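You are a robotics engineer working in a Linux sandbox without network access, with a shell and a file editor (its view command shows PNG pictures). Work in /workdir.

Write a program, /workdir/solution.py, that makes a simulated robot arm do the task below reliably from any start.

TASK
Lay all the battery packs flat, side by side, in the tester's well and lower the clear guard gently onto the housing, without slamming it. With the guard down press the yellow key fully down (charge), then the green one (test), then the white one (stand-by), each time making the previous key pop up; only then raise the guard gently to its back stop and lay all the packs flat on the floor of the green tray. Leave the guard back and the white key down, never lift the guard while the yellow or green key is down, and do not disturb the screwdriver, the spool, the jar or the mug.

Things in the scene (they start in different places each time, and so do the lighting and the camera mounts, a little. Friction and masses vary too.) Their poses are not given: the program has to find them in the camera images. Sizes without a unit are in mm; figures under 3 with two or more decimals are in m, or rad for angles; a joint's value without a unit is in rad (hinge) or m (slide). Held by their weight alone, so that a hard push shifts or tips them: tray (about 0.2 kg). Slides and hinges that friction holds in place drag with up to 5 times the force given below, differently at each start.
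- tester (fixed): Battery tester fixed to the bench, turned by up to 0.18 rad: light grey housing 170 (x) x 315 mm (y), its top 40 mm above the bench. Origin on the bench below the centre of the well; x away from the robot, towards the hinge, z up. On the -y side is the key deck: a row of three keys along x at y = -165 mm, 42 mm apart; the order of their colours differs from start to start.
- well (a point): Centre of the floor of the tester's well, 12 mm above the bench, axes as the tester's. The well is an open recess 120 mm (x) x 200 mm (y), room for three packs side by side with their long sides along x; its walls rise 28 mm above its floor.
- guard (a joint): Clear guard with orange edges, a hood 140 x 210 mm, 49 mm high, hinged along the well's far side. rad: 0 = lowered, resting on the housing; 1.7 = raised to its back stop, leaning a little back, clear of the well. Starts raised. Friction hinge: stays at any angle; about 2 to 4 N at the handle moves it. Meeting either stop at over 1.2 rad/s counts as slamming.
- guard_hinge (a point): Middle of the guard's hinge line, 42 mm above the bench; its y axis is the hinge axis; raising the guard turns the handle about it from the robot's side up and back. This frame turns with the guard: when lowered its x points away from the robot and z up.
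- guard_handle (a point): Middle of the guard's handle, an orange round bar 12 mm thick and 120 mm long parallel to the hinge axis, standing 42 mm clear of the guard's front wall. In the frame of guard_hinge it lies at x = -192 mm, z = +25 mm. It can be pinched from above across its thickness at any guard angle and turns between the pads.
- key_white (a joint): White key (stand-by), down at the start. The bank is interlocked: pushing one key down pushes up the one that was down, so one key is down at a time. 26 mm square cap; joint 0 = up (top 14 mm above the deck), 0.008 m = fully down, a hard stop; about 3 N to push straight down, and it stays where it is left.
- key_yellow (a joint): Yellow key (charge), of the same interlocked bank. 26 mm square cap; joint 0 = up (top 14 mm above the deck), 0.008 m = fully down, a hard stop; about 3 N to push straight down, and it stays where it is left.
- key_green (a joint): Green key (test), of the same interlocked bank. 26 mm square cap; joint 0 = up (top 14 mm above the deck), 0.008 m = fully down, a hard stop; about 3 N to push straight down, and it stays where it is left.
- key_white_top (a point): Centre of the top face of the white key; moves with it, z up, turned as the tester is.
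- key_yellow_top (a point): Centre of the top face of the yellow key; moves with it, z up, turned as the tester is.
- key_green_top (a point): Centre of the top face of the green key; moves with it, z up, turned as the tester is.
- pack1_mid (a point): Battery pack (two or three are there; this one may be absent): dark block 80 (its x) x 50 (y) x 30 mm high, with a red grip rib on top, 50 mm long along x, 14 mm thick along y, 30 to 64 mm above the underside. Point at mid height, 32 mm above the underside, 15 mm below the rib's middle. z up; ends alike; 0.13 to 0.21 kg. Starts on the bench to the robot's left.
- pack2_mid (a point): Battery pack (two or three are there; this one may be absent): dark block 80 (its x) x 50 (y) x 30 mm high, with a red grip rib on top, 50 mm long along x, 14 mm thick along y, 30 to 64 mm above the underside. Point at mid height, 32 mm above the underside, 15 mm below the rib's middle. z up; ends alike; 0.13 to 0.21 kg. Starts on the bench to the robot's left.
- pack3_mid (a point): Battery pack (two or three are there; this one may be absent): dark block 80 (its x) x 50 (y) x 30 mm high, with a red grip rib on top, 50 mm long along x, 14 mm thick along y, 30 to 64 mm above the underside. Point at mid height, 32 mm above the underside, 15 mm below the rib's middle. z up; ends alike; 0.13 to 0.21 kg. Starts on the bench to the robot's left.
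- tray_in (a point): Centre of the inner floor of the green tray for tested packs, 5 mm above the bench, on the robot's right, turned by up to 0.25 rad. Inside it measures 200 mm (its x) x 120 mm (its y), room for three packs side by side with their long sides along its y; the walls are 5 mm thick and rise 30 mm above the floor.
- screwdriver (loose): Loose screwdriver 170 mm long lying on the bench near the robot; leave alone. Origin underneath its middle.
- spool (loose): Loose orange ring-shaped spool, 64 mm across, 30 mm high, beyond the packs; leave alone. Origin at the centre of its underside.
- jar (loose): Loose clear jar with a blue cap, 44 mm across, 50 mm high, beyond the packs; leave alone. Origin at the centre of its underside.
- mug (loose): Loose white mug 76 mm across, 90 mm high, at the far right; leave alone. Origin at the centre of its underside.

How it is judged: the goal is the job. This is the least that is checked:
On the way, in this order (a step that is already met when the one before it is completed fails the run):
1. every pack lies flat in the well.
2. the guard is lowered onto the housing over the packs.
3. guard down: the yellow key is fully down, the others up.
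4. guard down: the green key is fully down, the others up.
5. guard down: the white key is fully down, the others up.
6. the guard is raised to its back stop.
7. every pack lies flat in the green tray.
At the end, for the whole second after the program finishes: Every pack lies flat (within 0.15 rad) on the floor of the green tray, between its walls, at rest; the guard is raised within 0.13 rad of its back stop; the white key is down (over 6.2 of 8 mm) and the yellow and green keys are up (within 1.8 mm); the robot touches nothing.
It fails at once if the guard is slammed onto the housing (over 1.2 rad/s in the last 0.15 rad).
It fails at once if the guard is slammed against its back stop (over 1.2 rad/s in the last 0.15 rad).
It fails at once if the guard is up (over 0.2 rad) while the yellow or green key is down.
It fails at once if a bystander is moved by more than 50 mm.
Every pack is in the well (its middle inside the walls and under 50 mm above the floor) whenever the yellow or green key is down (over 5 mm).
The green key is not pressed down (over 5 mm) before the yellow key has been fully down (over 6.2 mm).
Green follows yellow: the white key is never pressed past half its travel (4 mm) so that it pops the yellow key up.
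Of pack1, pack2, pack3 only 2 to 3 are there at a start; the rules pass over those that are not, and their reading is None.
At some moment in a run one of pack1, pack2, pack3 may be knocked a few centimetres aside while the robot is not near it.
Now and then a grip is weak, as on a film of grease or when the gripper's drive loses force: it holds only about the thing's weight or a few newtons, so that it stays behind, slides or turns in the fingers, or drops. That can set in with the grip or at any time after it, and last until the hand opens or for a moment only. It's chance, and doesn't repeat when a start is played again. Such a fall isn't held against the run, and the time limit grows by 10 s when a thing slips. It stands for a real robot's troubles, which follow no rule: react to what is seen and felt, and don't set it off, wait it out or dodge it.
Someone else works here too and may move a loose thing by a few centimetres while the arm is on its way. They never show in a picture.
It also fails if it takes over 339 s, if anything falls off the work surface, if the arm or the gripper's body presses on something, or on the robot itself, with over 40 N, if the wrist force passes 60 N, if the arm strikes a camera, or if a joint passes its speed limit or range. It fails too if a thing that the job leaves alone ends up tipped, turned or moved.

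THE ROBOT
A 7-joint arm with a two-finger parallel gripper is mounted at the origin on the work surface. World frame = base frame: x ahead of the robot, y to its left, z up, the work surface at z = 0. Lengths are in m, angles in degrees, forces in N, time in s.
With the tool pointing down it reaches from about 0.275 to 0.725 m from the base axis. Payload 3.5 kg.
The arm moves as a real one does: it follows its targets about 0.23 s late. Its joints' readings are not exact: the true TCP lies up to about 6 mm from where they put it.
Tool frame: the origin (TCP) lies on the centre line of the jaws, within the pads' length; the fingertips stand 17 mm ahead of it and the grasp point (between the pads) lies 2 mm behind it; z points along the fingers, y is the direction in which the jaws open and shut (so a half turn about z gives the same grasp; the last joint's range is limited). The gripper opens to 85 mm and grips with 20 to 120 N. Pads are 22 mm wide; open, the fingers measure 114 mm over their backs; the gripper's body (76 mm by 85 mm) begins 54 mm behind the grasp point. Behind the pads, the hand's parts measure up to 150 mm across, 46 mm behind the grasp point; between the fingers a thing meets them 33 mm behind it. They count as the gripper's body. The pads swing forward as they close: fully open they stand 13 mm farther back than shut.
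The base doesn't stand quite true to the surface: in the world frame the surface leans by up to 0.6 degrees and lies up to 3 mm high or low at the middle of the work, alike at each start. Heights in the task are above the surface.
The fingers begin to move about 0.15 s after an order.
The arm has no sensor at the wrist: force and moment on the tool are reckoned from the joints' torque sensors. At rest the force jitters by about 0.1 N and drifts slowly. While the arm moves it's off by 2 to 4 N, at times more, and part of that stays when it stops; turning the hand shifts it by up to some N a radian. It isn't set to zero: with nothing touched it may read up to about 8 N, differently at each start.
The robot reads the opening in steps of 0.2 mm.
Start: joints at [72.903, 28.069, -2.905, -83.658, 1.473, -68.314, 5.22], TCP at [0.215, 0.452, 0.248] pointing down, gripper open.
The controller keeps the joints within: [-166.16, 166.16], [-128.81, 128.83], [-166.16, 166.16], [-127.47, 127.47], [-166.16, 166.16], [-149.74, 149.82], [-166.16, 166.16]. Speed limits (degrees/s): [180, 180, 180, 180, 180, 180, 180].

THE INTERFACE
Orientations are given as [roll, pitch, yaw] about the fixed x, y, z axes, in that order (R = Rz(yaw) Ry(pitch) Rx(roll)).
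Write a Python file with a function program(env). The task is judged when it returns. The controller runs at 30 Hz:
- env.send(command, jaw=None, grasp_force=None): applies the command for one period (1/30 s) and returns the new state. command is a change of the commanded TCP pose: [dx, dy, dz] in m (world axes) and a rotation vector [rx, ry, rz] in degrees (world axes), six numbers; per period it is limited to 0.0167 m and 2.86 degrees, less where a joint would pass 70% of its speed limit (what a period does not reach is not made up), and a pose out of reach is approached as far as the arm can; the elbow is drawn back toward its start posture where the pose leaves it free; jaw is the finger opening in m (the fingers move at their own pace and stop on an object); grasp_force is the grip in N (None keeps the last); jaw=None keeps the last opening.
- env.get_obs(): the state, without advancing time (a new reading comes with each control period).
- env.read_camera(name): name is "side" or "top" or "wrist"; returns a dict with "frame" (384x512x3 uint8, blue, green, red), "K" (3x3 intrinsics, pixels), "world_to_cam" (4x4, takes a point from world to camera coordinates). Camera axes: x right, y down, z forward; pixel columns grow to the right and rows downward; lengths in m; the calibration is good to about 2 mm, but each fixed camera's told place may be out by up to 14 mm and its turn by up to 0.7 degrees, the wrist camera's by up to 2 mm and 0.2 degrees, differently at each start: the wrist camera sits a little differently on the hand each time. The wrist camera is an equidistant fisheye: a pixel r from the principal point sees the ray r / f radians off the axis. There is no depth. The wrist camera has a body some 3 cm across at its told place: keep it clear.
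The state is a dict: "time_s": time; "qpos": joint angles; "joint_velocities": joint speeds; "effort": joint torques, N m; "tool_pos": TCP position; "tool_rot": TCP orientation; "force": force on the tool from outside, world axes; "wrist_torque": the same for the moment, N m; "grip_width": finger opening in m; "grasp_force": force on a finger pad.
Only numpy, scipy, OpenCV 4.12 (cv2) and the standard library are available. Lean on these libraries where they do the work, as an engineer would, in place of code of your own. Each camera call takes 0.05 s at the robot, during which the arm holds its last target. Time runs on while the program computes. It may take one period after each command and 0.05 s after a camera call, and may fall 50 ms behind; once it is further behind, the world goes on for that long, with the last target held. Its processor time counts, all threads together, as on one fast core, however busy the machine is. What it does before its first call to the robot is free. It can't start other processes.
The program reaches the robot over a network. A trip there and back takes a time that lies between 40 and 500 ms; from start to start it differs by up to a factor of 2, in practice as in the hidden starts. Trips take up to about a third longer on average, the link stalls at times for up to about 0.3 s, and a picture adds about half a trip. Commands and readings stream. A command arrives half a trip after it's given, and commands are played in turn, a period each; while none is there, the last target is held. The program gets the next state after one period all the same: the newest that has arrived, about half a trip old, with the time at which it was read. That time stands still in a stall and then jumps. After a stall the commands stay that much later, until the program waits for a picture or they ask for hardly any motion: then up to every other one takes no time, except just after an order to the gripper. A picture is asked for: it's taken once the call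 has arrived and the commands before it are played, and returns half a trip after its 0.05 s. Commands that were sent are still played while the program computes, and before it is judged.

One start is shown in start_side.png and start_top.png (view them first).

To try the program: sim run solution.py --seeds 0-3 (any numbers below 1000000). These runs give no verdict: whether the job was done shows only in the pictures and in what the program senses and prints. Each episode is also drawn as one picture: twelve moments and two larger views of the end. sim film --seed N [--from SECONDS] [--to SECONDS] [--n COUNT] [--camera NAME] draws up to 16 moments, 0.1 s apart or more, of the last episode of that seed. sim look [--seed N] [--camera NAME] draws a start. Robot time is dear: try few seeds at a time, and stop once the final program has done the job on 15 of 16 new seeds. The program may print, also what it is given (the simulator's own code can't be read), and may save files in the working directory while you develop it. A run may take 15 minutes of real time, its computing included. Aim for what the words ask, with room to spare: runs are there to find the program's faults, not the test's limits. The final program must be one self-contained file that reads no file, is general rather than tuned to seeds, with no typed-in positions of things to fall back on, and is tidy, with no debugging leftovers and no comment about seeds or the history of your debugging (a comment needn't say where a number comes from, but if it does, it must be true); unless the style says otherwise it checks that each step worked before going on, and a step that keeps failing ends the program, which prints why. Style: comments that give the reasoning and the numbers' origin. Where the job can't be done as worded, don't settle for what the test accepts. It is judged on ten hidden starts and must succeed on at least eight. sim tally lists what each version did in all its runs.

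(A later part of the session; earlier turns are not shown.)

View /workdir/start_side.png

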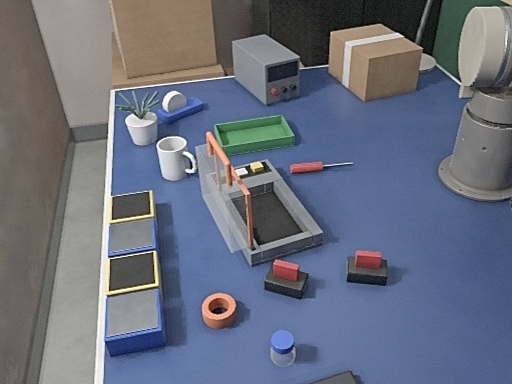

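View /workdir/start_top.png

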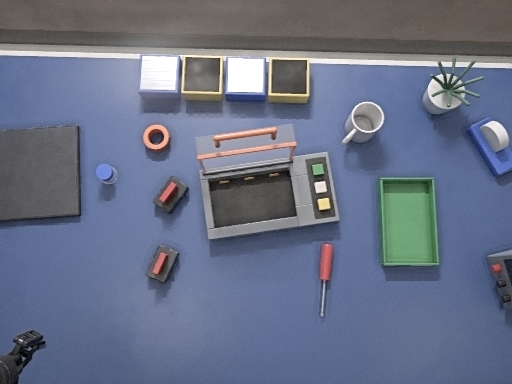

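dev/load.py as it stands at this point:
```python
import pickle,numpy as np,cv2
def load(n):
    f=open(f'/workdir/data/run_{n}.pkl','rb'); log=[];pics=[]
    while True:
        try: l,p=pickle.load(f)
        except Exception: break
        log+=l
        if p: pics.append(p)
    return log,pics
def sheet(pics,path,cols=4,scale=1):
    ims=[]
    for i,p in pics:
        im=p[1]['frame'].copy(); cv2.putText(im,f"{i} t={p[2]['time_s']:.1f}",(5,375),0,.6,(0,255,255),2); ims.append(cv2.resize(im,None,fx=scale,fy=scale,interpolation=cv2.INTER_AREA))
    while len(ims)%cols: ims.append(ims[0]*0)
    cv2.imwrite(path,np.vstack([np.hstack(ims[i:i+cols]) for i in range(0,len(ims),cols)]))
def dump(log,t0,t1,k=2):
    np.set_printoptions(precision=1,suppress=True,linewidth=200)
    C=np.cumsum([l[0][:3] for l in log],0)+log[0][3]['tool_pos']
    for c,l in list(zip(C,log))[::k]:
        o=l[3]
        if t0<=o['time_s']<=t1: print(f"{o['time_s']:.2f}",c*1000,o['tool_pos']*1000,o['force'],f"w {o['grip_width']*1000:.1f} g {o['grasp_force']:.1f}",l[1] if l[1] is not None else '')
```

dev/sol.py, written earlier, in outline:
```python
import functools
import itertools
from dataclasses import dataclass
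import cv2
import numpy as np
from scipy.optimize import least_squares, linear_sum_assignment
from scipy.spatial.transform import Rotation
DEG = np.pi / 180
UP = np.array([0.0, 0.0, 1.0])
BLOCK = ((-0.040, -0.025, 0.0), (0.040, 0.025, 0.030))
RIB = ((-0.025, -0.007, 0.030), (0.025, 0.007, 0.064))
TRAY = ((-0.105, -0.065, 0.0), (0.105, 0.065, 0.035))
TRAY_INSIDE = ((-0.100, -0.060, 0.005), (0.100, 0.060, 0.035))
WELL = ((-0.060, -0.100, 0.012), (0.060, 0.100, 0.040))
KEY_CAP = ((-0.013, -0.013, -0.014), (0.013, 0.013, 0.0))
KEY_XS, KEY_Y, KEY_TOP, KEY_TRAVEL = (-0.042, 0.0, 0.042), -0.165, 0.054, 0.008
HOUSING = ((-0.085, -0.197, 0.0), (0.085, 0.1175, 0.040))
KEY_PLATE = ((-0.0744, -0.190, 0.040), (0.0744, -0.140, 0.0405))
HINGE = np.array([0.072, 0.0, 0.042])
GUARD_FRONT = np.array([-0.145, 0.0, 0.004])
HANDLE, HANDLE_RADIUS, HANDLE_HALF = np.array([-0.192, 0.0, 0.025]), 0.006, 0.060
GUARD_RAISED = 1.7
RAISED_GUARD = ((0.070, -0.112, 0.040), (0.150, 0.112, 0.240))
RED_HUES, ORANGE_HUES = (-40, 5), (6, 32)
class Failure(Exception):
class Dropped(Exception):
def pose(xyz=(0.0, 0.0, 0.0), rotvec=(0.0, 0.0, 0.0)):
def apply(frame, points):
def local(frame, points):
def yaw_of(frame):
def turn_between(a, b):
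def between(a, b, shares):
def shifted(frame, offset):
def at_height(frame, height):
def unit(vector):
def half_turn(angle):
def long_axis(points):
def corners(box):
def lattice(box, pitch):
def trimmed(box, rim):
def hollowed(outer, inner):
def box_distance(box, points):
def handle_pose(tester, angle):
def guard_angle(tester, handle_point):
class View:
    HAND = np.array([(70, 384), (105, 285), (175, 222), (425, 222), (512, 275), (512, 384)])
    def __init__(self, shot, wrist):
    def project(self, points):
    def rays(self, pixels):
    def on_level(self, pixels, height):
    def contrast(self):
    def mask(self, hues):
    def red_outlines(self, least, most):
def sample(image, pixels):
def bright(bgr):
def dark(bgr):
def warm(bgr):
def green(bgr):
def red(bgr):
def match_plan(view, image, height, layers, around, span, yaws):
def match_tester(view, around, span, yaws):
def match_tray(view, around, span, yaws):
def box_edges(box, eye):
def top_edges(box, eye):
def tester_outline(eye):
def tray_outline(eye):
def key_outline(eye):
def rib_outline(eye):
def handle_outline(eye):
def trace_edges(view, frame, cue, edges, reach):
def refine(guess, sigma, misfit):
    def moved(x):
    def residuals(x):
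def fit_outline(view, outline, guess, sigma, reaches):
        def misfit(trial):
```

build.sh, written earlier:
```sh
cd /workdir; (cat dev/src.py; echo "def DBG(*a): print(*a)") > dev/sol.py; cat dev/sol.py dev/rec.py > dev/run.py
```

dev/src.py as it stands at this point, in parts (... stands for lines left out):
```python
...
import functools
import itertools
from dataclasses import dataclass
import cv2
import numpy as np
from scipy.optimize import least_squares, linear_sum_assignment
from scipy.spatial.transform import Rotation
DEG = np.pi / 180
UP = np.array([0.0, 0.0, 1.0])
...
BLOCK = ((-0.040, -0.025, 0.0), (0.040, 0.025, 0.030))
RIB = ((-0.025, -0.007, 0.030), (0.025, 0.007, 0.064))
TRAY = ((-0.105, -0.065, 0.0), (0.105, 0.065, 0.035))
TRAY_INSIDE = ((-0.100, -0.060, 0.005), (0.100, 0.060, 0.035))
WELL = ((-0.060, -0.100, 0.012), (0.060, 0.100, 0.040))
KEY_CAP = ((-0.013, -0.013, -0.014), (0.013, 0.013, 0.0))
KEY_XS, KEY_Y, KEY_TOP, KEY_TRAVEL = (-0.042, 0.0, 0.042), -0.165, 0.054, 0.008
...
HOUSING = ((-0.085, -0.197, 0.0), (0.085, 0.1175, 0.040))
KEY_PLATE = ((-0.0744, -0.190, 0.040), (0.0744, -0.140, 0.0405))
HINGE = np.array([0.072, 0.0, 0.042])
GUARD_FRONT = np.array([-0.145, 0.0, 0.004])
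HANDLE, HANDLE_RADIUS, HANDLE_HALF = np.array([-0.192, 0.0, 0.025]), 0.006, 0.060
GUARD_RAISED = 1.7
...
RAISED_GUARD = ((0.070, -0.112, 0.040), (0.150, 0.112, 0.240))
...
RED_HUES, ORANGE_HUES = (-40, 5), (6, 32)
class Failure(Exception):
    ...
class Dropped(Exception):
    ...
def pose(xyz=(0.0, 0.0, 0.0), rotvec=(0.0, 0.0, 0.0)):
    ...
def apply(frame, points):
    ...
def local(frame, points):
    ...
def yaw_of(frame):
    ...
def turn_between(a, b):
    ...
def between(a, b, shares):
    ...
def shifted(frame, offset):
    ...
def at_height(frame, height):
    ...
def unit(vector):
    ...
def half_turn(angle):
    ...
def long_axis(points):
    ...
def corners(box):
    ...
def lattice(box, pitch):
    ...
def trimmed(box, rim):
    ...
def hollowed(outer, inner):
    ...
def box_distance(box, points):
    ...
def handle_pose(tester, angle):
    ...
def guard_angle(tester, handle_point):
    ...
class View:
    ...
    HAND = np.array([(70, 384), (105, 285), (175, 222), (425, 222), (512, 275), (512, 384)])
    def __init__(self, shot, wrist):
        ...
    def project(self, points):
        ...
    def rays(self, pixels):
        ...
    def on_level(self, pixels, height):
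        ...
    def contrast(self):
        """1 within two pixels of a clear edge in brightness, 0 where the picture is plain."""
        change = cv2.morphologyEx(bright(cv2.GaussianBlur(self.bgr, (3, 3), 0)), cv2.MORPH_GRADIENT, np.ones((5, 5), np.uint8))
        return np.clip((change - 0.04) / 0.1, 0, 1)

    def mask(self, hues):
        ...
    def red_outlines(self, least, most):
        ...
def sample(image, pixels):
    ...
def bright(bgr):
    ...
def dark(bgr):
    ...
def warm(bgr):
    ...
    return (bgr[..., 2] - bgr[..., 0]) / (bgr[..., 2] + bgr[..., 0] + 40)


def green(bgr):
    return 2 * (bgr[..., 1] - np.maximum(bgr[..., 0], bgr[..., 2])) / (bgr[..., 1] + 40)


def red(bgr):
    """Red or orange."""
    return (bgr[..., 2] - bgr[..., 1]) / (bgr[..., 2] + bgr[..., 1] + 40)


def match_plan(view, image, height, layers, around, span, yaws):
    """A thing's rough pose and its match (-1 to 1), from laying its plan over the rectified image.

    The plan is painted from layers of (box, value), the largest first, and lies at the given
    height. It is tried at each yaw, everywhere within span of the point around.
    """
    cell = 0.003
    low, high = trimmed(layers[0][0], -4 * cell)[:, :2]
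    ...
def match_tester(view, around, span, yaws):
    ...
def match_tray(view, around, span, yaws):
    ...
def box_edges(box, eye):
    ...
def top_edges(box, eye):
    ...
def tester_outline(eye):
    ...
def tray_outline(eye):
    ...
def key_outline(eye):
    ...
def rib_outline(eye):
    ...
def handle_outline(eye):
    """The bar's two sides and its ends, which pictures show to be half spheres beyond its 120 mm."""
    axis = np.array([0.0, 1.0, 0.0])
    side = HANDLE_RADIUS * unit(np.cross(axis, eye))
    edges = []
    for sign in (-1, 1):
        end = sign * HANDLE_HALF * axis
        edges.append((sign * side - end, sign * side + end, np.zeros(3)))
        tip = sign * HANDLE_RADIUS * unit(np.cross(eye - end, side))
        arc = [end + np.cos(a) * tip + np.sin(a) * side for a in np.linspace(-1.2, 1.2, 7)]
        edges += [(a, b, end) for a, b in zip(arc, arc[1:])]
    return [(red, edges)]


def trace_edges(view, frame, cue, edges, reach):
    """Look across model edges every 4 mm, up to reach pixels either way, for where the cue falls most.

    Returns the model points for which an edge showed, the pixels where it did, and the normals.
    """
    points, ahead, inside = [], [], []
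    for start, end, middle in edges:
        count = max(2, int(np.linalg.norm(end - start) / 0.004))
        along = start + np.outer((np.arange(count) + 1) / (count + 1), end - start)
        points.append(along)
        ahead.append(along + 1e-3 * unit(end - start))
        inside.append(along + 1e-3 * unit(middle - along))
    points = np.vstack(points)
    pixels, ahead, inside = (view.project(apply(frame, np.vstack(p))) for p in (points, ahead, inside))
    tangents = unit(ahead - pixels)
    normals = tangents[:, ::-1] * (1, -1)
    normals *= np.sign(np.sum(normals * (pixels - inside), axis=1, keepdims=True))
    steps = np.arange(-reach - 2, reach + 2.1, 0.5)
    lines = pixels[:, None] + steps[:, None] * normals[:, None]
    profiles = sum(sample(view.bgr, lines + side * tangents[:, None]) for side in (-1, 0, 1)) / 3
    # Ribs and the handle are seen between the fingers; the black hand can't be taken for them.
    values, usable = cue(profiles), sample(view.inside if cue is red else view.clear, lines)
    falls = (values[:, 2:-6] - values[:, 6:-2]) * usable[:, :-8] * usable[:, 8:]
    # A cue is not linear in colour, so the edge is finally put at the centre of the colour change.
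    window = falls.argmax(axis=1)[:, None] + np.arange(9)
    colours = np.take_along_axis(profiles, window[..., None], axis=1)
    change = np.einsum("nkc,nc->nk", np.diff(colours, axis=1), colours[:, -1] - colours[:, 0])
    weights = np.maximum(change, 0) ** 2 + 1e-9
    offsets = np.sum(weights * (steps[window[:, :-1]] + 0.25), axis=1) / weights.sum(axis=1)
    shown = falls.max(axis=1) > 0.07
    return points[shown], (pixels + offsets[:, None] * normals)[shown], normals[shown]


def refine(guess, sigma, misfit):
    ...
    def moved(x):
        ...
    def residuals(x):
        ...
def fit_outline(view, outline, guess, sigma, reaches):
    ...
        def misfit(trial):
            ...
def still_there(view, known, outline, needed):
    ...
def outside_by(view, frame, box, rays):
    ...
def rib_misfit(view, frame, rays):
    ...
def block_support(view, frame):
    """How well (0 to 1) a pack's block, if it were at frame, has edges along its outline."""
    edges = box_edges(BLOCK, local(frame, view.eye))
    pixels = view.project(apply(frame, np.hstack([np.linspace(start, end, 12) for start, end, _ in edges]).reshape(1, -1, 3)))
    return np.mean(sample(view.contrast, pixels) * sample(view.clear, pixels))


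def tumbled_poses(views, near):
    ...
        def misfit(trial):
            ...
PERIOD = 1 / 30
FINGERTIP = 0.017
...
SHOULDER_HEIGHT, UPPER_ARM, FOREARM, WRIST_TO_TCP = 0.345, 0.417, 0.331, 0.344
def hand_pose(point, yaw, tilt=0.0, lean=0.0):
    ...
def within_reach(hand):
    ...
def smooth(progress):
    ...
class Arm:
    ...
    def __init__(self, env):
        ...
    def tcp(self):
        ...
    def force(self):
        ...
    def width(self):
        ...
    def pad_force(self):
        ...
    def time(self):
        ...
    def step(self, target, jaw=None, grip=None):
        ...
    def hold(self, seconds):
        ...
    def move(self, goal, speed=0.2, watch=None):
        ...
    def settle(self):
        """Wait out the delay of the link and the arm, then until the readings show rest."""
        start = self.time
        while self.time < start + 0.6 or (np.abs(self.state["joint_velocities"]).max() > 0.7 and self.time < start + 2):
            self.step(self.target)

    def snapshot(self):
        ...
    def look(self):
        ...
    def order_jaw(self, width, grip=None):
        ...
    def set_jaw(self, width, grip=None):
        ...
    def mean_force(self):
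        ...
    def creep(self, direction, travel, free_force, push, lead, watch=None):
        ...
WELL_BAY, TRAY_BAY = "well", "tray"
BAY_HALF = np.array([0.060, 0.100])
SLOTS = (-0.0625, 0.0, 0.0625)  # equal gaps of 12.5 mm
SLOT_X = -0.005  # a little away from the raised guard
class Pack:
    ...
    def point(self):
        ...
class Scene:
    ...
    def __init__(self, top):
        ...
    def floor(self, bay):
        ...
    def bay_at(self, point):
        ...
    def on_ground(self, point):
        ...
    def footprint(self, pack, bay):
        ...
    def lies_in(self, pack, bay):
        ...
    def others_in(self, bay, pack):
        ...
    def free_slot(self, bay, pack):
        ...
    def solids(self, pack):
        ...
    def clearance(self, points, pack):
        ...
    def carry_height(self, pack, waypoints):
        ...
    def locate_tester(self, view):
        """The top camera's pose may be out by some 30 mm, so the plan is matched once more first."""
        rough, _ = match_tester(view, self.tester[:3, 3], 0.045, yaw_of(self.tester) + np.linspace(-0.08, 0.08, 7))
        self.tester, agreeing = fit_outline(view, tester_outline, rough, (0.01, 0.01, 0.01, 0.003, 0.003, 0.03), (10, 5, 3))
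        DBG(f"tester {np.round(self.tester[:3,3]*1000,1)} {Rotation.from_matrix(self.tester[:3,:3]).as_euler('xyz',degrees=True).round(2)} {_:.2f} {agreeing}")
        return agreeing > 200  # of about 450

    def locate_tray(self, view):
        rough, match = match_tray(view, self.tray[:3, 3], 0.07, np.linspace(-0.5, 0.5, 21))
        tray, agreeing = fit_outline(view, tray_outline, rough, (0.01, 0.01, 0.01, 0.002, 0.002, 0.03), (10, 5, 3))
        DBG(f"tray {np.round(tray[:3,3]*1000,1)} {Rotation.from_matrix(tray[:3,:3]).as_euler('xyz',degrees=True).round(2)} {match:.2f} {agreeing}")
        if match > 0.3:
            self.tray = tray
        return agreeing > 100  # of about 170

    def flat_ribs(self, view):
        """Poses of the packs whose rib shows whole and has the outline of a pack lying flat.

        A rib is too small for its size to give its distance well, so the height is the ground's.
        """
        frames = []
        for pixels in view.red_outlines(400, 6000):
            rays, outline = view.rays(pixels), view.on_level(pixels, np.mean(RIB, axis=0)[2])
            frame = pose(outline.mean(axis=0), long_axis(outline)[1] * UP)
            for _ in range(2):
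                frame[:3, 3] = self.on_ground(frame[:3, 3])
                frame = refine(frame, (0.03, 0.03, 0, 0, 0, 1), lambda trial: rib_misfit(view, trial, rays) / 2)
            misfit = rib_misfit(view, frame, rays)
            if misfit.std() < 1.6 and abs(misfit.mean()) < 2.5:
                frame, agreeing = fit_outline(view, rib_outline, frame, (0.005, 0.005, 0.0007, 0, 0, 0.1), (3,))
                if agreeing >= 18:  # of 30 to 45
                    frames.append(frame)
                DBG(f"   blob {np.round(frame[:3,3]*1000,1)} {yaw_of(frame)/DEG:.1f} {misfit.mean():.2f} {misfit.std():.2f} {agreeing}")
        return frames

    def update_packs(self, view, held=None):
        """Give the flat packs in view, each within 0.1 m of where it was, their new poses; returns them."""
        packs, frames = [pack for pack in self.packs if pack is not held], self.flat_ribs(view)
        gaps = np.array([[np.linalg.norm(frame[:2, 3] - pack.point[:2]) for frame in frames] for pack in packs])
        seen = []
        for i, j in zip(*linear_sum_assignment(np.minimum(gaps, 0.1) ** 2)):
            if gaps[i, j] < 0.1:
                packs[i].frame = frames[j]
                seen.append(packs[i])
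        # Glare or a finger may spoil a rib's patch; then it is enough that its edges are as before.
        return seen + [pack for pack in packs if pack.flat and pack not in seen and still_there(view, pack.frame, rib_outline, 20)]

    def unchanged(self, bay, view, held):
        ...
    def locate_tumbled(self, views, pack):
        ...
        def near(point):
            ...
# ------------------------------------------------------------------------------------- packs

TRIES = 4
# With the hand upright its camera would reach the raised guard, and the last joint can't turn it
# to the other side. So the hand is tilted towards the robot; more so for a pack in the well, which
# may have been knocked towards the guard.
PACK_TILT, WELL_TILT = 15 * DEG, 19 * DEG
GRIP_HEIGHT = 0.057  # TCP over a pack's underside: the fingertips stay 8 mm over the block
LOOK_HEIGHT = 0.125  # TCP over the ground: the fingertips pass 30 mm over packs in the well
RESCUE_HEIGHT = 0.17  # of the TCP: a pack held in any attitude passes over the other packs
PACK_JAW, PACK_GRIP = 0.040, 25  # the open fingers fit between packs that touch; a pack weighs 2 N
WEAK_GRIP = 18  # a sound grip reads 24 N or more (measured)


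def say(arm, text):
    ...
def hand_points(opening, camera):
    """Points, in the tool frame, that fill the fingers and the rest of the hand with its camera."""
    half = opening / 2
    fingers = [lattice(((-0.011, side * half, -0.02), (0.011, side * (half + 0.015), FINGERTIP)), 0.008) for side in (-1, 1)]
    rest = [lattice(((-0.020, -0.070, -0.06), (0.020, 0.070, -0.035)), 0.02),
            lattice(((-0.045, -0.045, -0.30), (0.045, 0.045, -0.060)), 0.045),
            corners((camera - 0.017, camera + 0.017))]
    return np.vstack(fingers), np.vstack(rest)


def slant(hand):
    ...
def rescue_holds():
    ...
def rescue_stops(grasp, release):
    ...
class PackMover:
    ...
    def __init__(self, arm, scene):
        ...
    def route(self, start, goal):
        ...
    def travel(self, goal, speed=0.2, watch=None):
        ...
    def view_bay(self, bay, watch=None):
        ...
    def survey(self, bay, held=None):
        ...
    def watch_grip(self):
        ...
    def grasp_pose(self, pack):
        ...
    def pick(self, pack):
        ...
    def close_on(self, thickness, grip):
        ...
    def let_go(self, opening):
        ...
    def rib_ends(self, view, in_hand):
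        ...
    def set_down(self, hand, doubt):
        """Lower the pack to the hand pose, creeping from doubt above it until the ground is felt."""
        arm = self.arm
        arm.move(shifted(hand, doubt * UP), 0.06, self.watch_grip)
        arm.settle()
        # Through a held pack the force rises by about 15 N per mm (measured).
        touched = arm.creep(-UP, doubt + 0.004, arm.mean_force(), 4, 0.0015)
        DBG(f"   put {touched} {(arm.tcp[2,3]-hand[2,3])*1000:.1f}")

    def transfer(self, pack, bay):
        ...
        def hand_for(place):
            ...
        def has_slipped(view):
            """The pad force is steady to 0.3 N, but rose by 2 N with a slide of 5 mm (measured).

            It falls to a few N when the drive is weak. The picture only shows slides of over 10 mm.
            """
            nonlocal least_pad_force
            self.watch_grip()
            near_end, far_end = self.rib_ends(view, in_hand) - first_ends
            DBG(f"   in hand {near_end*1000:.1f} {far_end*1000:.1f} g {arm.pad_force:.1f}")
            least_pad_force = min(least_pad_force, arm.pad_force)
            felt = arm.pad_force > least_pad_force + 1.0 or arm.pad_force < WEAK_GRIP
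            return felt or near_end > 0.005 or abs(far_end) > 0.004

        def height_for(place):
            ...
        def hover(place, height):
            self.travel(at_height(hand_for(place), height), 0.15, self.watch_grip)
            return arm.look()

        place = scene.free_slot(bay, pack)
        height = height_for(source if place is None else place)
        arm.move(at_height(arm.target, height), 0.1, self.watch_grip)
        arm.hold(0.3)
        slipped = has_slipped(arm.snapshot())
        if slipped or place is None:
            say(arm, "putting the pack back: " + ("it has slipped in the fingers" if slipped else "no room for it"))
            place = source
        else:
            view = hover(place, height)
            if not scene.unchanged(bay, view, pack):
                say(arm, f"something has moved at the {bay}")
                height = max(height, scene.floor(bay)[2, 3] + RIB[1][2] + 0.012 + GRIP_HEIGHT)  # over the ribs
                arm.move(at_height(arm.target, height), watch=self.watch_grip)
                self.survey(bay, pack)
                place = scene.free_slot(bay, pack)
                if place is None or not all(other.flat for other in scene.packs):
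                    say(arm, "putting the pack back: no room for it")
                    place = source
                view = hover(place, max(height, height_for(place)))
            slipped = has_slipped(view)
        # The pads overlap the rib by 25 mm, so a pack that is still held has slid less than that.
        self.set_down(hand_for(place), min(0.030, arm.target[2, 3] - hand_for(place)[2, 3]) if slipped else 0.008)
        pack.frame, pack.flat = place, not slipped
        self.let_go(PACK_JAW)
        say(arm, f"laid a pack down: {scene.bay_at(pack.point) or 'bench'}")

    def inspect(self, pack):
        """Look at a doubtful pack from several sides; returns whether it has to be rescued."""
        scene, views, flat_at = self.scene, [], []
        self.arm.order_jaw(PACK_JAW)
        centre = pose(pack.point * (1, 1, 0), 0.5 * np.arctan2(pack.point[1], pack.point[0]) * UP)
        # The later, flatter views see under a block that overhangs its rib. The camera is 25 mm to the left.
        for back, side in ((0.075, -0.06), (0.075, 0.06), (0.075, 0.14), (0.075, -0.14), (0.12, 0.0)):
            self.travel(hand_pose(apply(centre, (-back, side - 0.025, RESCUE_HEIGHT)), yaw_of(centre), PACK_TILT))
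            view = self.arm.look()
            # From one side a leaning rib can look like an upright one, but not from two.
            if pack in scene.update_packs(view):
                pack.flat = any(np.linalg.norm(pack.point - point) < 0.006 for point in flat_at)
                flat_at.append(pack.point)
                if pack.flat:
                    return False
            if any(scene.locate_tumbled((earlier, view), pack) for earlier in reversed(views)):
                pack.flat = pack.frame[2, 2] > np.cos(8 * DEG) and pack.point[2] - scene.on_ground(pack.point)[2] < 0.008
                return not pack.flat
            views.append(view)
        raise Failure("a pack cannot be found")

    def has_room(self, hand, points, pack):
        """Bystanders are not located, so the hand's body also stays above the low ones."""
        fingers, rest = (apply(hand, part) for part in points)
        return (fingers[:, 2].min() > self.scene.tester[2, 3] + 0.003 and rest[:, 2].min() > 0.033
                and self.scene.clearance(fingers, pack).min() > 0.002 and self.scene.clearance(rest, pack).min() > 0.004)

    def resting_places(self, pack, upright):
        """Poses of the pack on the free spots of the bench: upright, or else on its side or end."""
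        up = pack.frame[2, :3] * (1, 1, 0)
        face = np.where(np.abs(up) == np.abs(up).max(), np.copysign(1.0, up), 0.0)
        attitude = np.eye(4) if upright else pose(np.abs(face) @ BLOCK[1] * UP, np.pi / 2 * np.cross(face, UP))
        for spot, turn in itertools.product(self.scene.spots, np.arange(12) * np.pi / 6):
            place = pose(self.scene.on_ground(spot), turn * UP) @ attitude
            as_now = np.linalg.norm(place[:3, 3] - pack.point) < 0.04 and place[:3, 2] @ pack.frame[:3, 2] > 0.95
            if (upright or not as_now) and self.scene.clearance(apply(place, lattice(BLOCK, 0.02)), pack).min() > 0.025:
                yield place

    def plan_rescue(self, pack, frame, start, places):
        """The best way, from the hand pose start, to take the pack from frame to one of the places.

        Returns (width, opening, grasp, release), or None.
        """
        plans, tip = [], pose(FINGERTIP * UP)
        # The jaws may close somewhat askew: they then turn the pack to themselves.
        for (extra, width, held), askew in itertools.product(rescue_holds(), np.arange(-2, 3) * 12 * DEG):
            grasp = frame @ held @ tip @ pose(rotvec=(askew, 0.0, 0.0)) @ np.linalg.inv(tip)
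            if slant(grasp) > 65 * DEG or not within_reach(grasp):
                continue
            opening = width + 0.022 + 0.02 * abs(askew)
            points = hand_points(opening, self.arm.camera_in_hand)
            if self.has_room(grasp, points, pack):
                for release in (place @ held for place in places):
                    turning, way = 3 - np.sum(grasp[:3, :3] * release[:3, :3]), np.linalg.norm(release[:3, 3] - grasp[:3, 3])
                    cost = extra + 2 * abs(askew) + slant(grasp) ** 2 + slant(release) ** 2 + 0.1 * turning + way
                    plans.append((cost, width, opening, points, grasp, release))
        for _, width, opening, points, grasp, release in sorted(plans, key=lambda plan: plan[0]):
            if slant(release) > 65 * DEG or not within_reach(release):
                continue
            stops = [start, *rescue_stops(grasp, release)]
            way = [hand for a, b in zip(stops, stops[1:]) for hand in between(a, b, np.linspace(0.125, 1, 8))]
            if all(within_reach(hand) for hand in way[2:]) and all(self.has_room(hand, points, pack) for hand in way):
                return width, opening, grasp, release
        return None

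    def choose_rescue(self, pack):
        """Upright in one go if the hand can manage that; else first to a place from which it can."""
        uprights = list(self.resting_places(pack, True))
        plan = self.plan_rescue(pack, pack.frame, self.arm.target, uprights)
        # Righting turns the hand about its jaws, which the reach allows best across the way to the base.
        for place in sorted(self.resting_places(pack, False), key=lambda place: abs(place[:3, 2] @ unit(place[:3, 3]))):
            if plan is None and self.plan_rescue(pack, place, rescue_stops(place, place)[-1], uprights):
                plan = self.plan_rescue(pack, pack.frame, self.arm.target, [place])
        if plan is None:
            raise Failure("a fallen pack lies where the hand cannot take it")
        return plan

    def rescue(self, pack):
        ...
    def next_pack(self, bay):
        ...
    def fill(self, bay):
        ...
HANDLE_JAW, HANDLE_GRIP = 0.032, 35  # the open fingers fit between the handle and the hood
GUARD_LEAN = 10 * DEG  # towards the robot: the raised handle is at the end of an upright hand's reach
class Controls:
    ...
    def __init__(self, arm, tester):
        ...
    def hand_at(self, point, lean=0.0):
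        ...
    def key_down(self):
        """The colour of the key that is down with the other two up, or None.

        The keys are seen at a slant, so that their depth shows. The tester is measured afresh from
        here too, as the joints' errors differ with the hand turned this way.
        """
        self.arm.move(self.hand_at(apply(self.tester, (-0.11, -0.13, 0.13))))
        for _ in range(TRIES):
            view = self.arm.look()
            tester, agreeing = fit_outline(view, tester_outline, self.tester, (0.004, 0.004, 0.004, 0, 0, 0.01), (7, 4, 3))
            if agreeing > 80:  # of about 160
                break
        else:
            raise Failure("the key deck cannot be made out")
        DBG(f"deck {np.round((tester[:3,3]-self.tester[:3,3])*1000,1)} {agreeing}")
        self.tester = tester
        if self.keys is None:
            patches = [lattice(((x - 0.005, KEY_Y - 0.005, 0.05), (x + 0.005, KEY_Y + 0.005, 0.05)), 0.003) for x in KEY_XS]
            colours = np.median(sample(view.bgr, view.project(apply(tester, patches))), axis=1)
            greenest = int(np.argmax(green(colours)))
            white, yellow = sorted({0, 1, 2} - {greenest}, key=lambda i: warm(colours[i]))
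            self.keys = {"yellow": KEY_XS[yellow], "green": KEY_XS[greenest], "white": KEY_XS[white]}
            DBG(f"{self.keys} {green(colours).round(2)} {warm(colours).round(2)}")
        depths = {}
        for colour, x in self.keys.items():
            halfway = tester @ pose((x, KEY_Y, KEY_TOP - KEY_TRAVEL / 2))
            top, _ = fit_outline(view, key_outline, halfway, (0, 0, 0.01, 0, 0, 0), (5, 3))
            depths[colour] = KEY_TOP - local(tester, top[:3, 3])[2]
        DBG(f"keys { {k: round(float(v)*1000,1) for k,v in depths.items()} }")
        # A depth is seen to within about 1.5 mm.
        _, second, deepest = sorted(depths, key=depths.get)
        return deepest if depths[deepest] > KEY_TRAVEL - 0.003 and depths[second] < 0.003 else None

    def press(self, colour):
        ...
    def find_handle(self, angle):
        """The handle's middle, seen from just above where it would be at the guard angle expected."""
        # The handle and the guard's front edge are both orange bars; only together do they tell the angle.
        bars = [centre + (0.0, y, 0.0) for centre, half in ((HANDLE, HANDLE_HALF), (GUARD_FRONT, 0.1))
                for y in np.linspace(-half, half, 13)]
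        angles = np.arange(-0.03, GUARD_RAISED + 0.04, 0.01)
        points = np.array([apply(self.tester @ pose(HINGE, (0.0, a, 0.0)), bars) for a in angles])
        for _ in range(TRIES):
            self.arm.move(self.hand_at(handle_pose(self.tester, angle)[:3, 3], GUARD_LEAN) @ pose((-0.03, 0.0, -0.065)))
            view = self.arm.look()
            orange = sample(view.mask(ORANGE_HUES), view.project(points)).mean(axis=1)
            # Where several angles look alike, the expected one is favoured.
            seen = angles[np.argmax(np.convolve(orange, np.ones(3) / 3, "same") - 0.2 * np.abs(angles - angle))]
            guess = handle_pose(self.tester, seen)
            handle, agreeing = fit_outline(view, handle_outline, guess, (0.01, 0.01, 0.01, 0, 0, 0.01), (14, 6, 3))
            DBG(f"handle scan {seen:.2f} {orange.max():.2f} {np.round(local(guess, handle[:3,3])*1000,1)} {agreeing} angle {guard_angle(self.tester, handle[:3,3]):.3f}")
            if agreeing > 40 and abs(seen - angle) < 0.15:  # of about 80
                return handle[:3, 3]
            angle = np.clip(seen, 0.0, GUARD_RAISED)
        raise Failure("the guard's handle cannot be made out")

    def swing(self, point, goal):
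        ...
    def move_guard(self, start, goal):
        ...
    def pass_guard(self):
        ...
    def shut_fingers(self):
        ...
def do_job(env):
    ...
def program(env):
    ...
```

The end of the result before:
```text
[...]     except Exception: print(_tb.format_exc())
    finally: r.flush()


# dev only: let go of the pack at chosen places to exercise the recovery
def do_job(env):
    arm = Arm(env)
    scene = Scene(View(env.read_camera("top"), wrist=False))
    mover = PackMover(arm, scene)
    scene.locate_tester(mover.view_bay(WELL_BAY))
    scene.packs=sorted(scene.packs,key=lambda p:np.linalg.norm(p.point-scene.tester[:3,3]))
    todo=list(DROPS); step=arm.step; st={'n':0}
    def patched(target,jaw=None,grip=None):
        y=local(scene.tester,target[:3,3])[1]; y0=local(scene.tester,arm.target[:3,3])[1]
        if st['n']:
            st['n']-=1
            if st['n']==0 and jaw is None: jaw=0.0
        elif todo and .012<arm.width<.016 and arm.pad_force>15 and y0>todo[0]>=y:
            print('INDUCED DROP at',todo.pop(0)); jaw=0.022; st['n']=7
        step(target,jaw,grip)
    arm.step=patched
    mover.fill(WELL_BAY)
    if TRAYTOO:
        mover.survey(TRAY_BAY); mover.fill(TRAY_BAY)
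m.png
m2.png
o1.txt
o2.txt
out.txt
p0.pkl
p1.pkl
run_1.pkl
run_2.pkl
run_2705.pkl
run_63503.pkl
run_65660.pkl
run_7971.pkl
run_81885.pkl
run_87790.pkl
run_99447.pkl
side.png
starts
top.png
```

```bash
cd /workdir && cat > dev/t7.py <<'E'
import sys; sys.path.insert(0,'/workdir/dev')
from load import *
import sol as S
S.DBG=lambda *a:None
out=[]
for rid,times in ((2705,(50,58)),(87790,(66,76)),(7971,(0,0))):
    log,pics=load(rid)
    ts=[(i,p[2]['time_s']) for i,p in enumerate(pics) if p[0]=='wrist' and p[2]['tool_pos'][2]>0.26]
    print(rid,ts)
    for i,t in ts[:2]:
        out.append(cv2.resize(pics[i][1]['frame'][40:340,60:460],None,fx=1.5,fy=1.5))
out=out[:4]
cv2.imwrite('data/m.png',np.vstack([np.hstack(out[:2]),np.hstack(out[2:4])]))
E
python3 dev/t7.py
```

View /workdir/data/m.png

```text
2705 [(18, 51.85), (25, 123.5417)]
87790 [(23, 69.25), (30, 138.075)]
7971 []
```

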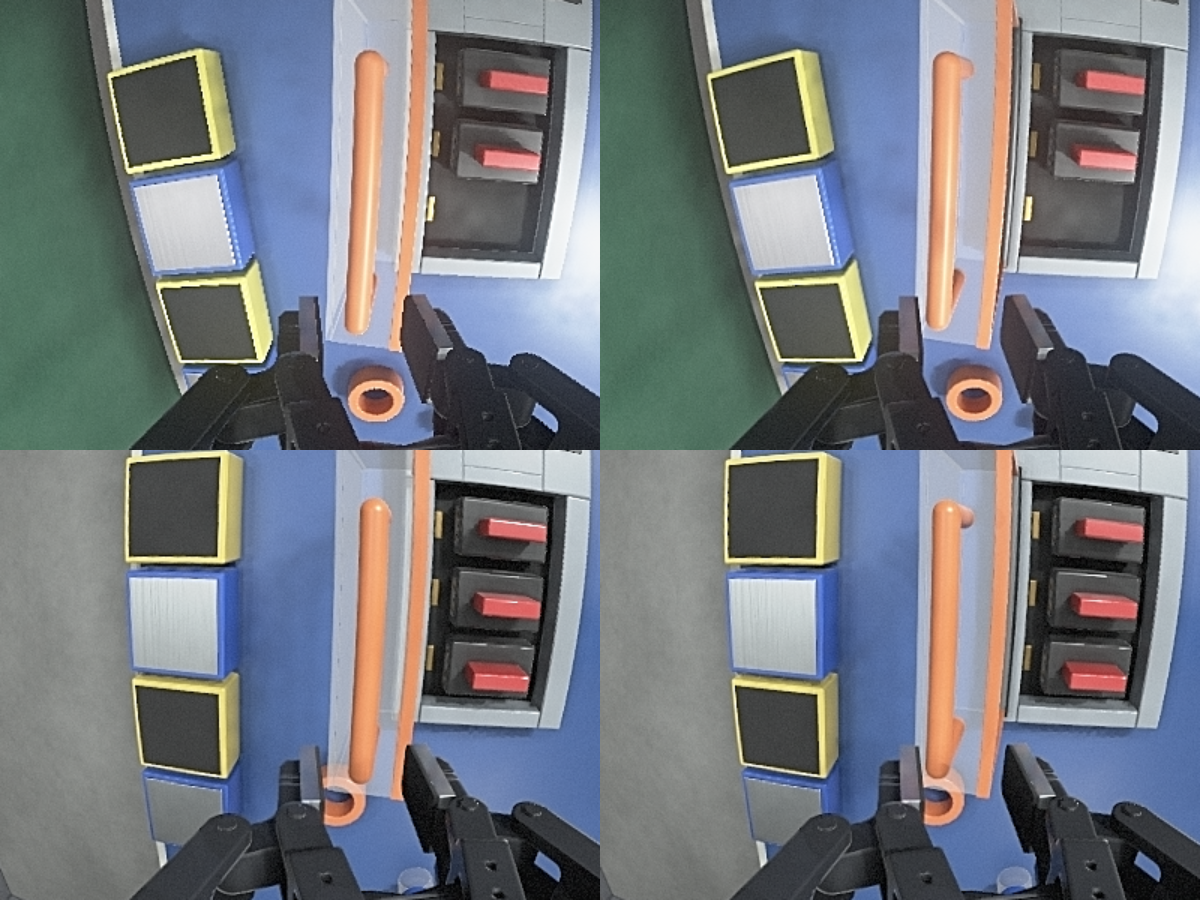

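```bash
cd /workdir && cat > dev/t8.py <<'E'
import sys; sys.path.insert(0,'/workdir/dev')
from load import *
import sol as S
from scipy.spatial.transform import Rotation
S.DBG=lambda *a:None
red0=S.red
def orange(b): return np.maximum(S.warm(b),0)
for rid in (2705,87790,65660,81885,99447,7971):
    log,pics=load(rid)
    S.red=red0
    sc=S.Scene(S.View(pics[0][1],False))
    sc.locate_tester(S.View(pics[1][1],True))
    for i,p in enumerate(pics):
        if p[0]!='wrist': continue
        R=Rotation.from_euler('xyz',p[2]['tool_rot'],degrees=True).as_matrix()
        if abs(R[2,1])>0.12 and abs(p[2]['grip_width']-0.032)<0.003:
            v=S.View(p[1],True)
            ang=1.67 if p[2]['tool_pos'][2]>0.25 else 0.01
            g=S.handle_pose(sc.tester,ang)
            res=[]
            for cue in (red0,orange):
                S.red=cue
                h,n=S.fit_outline(v,S.handle_outline,g,(0.01,0.01,0.01,0,0,0.01),(14,6,3))
                shown=len(S.trace_edges(v,h,cue,S.handle_outline(S.local(h,v.eye))[0][1],3)[0])
                res.append(f"{np.round(S.local(g,h[:3,3])*1000,1)} {n}/{shown}")
            print(rid,i,ang,*res,sep='  |  ')
E
python3 dev/t8.py
```

```text
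2705  |  18  |  1.67  |  [0.4 0.5 0.7] 51/54  |  [0.3 0.4 0.7] 80/84
2705  |  19  |  0.01  |  [0.8 1.  0.2] 75/78  |  [ 0.7  1.6 -1.1] 76/80
2705  |  24  |  0.01  |  [ 0.7  1.2 -0.1] 74/78  |  [ 0.6  1.6 -1.2] 74/80
2705  |  25  |  1.67  |  [ 6.9  0.2 -1.4] 46/50  |  [ 6.7  0.3 -0.6] 77/82
87790  |  23  |  1.67  |  [-3.5 -0.   2.1] 78/80  |  [-3.5 -0.   2. ] 82/84
87790  |  24  |  0.01  |  [0.3 0.9 0.3] 76/78  |  [ 0.2  1.  -1. ] 76/80
87790  |  29  |  0.01  |  [0.3 1.  0.3] 74/78  |  [ 0.2  1.2 -1. ] 75/81
87790  |  30  |  1.67  |  [ 5.6 -0.  -0.4] 74/77  |  [ 5.6  0.  -0.5] 77/81
65660  |  15  |  1.67  |  [-3.7 -1.7  1.4] 75/80  |  [-3.7 -1.6  1.2] 79/84
65660  |  16  |  0.01  |  [-1.5 -1.3  0. ] 75/78  |  [-1.3 -1.2 -1.5] 75/79
65660  |  21  |  0.01  |  [-1.6 -1.3 -0.1] 74/78  |  [-1.3 -1.2 -1.7] 75/78
65660  |  22  |  1.67  |  [ 3.9 -1.7 -0.8] 73/76  |  [ 3.9 -1.6 -0.9] 78/82
81885  |  32  |  1.67  |  [-2.7 -2.1  1.8] 72/72  |  [-2.7 -2.   2. ] 84/84
81885  |  33  |  0.01  |  [ 1.9 -1.1  0.4] 76/78  |  [ 1.9 -0.4 -1.2] 75/80
81885  |  38  |  0.01  |  [ 1.9 -1.   0.3] 76/78  |  [ 1.8 -0.4 -1.2] 76/81
81885  |  39  |  0.01  |  [0. 0. 0.] 0/0  |  [0. 0. 0.] 0/0
81885  |  40  |  1.67  |  [-9.4 -3.8 -8.1] 16/20  |  [-7.7 -7.2 -5.8] 23/23
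81885  |  41  |  1.67  |  [ 6.9 -1.2 13.2] 63/68  |  [ 7.6 -2.2 -0.2] 79/83
```

```bash
cd /workdir && python3 - <<'E'
s=open('dev/src.py').read()
def rep(a,b,n=1):
    global s
    assert s.count(a)==n,(a,s.count(a))
    s=s.replace(a,b)
rep('''def red(bgr):
    """Red or orange."""
    return (bgr[..., 2] - bgr[..., 1]) / (bgr[..., 2] + bgr[..., 1] + 40)
''','''def red(bgr):
    return (bgr[..., 2] - bgr[..., 1]) / (bgr[..., 2] + bgr[..., 1] + 40)


def orange(bgr):
    """Also where strong light makes it pale. The bench and the black hand both count as none."""
    return np.maximum(warm(bgr), 0)
''')
rep("    return [(red, edges)]","    return [(orange, edges)]")
rep("    values, usable = cue(profiles), sample(view.inside if cue is red else view.clear, lines)",
    "    values, usable = cue(profiles), sample(view.inside if cue in (red, orange) else view.clear, lines)")
rep("            orange = sample(view.mask(ORANGE_HUES), view.project(points)).mean(axis=1)","            cover = sample(view.mask(ORANGE_HUES), view.project(points)).mean(axis=1)")
rep("np.convolve(orange, np.ones(3) / 3","np.convolve(cover, np.ones(3) / 3")
rep("{orange.max():.2f}","{cover.max():.2f}")
rep('''        change = cv2.morphologyEx(bright(cv2.GaussianBlur(self.bgr, (3, 3), 0)), cv2.MORPH_GRADIENT, np.ones((5, 5), np.uint8))
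''','''        brightness = bright(cv2.GaussianBlur(self.bgr, (3, 3), 0))
        change = cv2.morphologyEx(brightness, cv2.MORPH_GRADIENT, np.ones((5, 5), np.uint8))
''')
rep('''    pixels = view.project(apply(frame, np.hstack([np.linspace(start, end, 12) for start, end, _ in edges]).reshape(1, -1, 3)))
''','''    pixels = view.project(apply(frame, [np.linspace(start, end, 12) for start, end, _ in edges]))
''')
rep('''        start = self.time
        while self.time < start + 0.6 or (np.abs(self.state["joint_velocities"]).max() > 0.7 and self.time < start + 2):
            self.step(self.target)
''','''        start = self.time
        while self.time < start + (2.0 if np.abs(self.state["joint_velocities"]).max() > 0.7 else 0.6):
            self.step(self.target)
''')
rep('''        rough, _ = match_tester(view, self.tester[:3, 3], 0.045, yaw_of(self.tester) + np.linspace(-0.08, 0.08, 7))
        self.tester, agreeing = fit_outline(view, tester_outline, rough, (0.01, 0.01, 0.01, 0.003, 0.003, 0.03), (10, 5, 3))
''','''        rough, _ = match_tester(view, self.tester[:3, 3], 0.045, yaw_of(self.tester) + np.linspace(-0.08, 0.08, 7))
        sigma = (0.01, 0.01, 0.01, 0.003, 0.003, 0.03)
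        self.tester, agreeing = fit_outline(view, tester_outline, rough, sigma, (10, 5, 3))
''')
rep("        return agreeing > 200  # of about 450","        return agreeing > 200  # a good fit has some 350")
rep("        return agreeing > 100  # of about 170","        return agreeing > 100  # a good fit has 130 to 170")
rep("                if agreeing >= 18:  # of 30 to 45","                if agreeing >= 18:  # a good fit has 30 to 45")
rep("            if agreeing > 80:  # of about 160","            if agreeing > 80:  # a good fit has some 160")
rep("< 0.15:  # of about 80","< 0.15:  # a good fit has some 80")
rep('''        return seen + [pack for pack in packs if pack.flat and pack not in seen and still_there(view, pack.frame, rib_outline, 20)]
''','''        missed = [pack for pack in packs if pack.flat and pack not in seen]
        return seen + [pack for pack in missed if still_there(view, pack.frame, rib_outline, 20)]
''')
rep("GRIP_HEIGHT = 0.057  # TCP over a pack's underside: the fingertips stay 8 mm over the block","GRIP_HEIGHT = 0.057  # TCP over a pack's underside: the tilted fingertips stay 7 mm over the block")
rep("the fingertips pass 30 mm over packs in the well","the fingertips pass some 30 mm over packs in the well")
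rep('''    fingers = [lattice(((-0.011, side * half, -0.02), (0.011, side * (half + 0.015), FINGERTIP)), 0.008) for side in (-1, 1)]
''','''    fingers = [lattice(((-0.011, side * half, -0.02), (0.011, side * (half + 0.015), FINGERTIP)), 0.008)
               for side in (-1, 1)]
''')
rep('''"""The pad force is steady to 0.3 N, but rose by 2 N with a slide of 5 mm (measured).

            It falls to a few N when the drive is weak. The picture only shows slides of over 10 mm.
''','''"""The pad force only ever sags a little, but a slide of 5 mm raises it by some 2 N (measured).

            It falls to a few N when the drive is weak. The picture only shows slides of over 10 mm.
''')
rep('''        self.set_down(hand_for(place), min(0.030, arm.target[2, 3] - hand_for(place)[2, 3]) if slipped else 0.008)
''','''        hand = hand_for(place)
        self.set_down(hand, min(0.030, arm.target[2, 3] - hand[2, 3]) if slipped else 0.008)
''')
rep("        # The pads overlap the rib by 25 mm, so a pack that is still held has slid less than that.",
    "        # The pads overlap the rib by some 25 mm, so a pack that is still held has slid less than that.")
rep('''                pack.flat = pack.frame[2, 2] > np.cos(8 * DEG) and pack.point[2] - scene.on_ground(pack.point)[2] < 0.008
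''','''                grounded = pack.point[2] - scene.on_ground(pack.point)[2] < 0.008
                pack.flat = grounded and pack.frame[2, 2] > np.cos(8 * DEG)
''')
rep('''        return (fingers[:, 2].min() > self.scene.tester[2, 3] + 0.003 and rest[:, 2].min() > 0.033
                and self.scene.clearance(fingers, pack).min() > 0.002 and self.scene.clearance(rest, pack).min() > 0.004)
''','''        return (fingers[:, 2].min() > self.scene.tester[2, 3] + 0.003 and rest[:, 2].min() > 0.033
                and self.scene.clearance(fingers, pack).min() > 0.002
                and self.scene.clearance(rest, pack).min() > 0.004)
''')
rep('''            if (upright or not as_now) and self.scene.clearance(apply(place, lattice(BLOCK, 0.02)), pack).min() > 0.025:
''','''            room = self.scene.clearance(apply(place, lattice(BLOCK, 0.02)), pack).min()
            if (upright or not as_now) and room > 0.025:
''')
rep('''                    turning, way = 3 - np.sum(grasp[:3, :3] * release[:3, :3]), np.linalg.norm(release[:3, 3] - grasp[:3, 3])
''','''                    turning = 3 - np.sum(grasp[:3, :3] * release[:3, :3])
                    way = np.linalg.norm(release[:3, 3] - grasp[:3, 3])
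''')
rep('''        for place in sorted(self.resting_places(pack, False), key=lambda place: abs(place[:3, 2] @ unit(place[:3, 3]))):
''','''        staging = sorted(self.resting_places(pack, False), key=lambda place: abs(place[:3, 2] @ unit(place[:3, 3])))
        for place in staging:
''')
rep('''            tester, agreeing = fit_outline(view, tester_outline, self.tester, (0.004, 0.004, 0.004, 0, 0, 0.01), (7, 4, 3))
''','''            sigma = (0.004, 0.004, 0.004, 0, 0, 0.01)
            tester, agreeing = fit_outline(view, tester_outline, self.tester, sigma, (7, 4, 3))
''')
rep('''            patches = [lattice(((x - 0.005, KEY_Y - 0.005, 0.05), (x + 0.005, KEY_Y + 0.005, 0.05)), 0.003) for x in KEY_XS]
''','''            patch = lattice(((-0.005, -0.005, 0.0), (0.005, 0.005, 0.0)), 0.003)
            patches = [patch + (x, KEY_Y, KEY_TOP - KEY_TRAVEL / 2) for x in KEY_XS]
''')
rep('''            self.arm.move(self.hand_at(handle_pose(self.tester, angle)[:3, 3], GUARD_LEAN) @ pose((-0.03, 0.0, -0.065)))
''','''            expected = handle_pose(self.tester, angle)[:3, 3]
            self.arm.move(self.hand_at(expected, GUARD_LEAN) @ pose((-0.03, 0.0, -0.065)))
''')
open('dev/src.py','w').write(s)
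E
cat > dev/final.py <<'E'
import re
out=[]
for l in open('/workdir/dev/src.py'):
    if 'DBG' in l: continue
    out.append(l.replace('touched = arm.creep','arm.creep'))
open('/workdir/solution.py','w').write(''.join(out))
E
python3 dev/final.py; python3 -m py_compile solution.py; awk 'length>120{print FILENAME":"FNR": "length}' solution.py; python3 -m pyflakes solution.py 2>&1 | head; grep -n "VERB\|seed\|DBG" solution.py; wc solution.py
```

```text
 1358  8064 65021 solution.py
```

```bash
cd /workdir && python3 - <<'E'
s=open('dev/src.py').read()
a='"""The pad force only ever sags a little, but a slide of 5 mm raises it by some 2 N (measured).'
assert a in s
s=s.replace(a,'"""In a sound grip the pad force sags a little; a slide of 5 mm raises it by some 2 N (measured).')
open('dev/src.py','w').write(s)
E
python3 dev/final.py; sh dev/build.sh; awk 'length>120{print FNR}' solution.py
mk(){ (cat dev/sol.py dev/drop.py | sed "s/st\['n'\]=7/st['n']=12/"; echo "DROPS=$2; TRAYTOO=$3"; cat dev/rec.py) > dev/$1.py; }; mk d2 "[-0.085]" True
time sim run dev/d2.py --seeds 2 2>&1 | grep -v "blob\|again\|second look" | cut -c1-200
```

```text
seed 2: ran (164.23 s, 2.42 s of it while the program computed)
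  peaks (forces smoothed over 0.04 s; joint_speed as a share of its limit): {'wrist_N': 11.55, 'joint_speed': 0.49}; upsets: ['pack1 was moved 19 mm at 5.7 s', 'pack2 knocked at 51.6 s']
  printed:
    REC /workdir/data/run_63503.pkl
       resync [1.3 0.1 4.2] [  26.   33.  -19. -103.   11.  -30.    9.]
    tester [579.2  38.4  -1. ] [-0.08 -0.13 -6.74] 0.66 356
       grip 0.0136 27.2
       in hand 0.8 0.8 g 26.7
       in hand 0.0 0.0 g 26.7
       put True -1.3
      20.7 s  laid a pack down: well
       grip 0.0134 29.1
       in hand 0.4 0.4 g 27.5
       in hand -0.4 -0.4 g 27.4
       put True -0.4
      38.8 s  laid a pack down: well
      40.3 s  all 2 packs lie flat in the well
    tray [ 503.3 -333.3   -1.7] [-0.04 -0.03  5.02] 0.93 168
       grip 0.0134 29.9
       in hand 0.8 0.0 g 29.5
    INDUCED DROP at -0.085
      51.2 s  the pack has slipped out of the fingers
          fit -2.54 [556. -35.  40.] [ 0.16  0.9  -0.4 ] [-0.99  0.16 -0.04]
          fit -2.53 [556. -35.  39.] [ 0.16  0.9  -0.39] [-0.99  0.16 -0.04]
      55.2 s  a pack lies askew, tipped by 113 degrees
       plan 0.03 [ 0.559 -0.013  0.061] z [ 0.26 -0.23 -0.94] x [ 0.96 -0.05  0.28] -> [0.422 0.254 0.052] z [ 0.22  0.13 -0.97] x [0.84 0.48 0.26]
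       grip 0.0322 46.7
       put True -2.3
          fit -2.15 [434. 230.  23.] [-0.45  0.89  0.04] [0.89 0.44 0.04]
          fit -2.14 [434. 231.  23.] [-0.45  0.89  0.04] [-0.89 -0.45 -0.04]
      88.3 s  a pack lies askew, tipped by 88 degrees
       plan 0.05 [0.41  0.279 0.025] z [ 0.33 -0.6  -0.73] x [-0.3   0.67 -0.68] -> [0.594 0.244 0.053] z [ 0.    0.71 -0.71] x [-0.    0.71  0.71]
       grip 0.0490 53.2
       put True 0.2
       grip 0.0134 30.4
       in hand 0.8 0.0 g 29.5
       in hand 0.0 -0.8 g 29.5
       put True -0.6
     140.2 s  laid a pack down: tray
       grip 0.0134 27.2
       in hand 0.4 0.4 g 26.8
       in hand -0.4 0.8 g 26.7
       put True -0.5
     161.3 s  laid a pack down: tray
    tray [ 503.1 -333.2   -1.8] [-0.04 -0.02  4.95] 0.66 168
     162.8 s  all 2 packs lie flat in the tray
seed 2 drawn, picture: /workdir/pics/film_65_2.png
1 run

real	8m23.297s
user	0m0.066s
sys	0m0.021s
```

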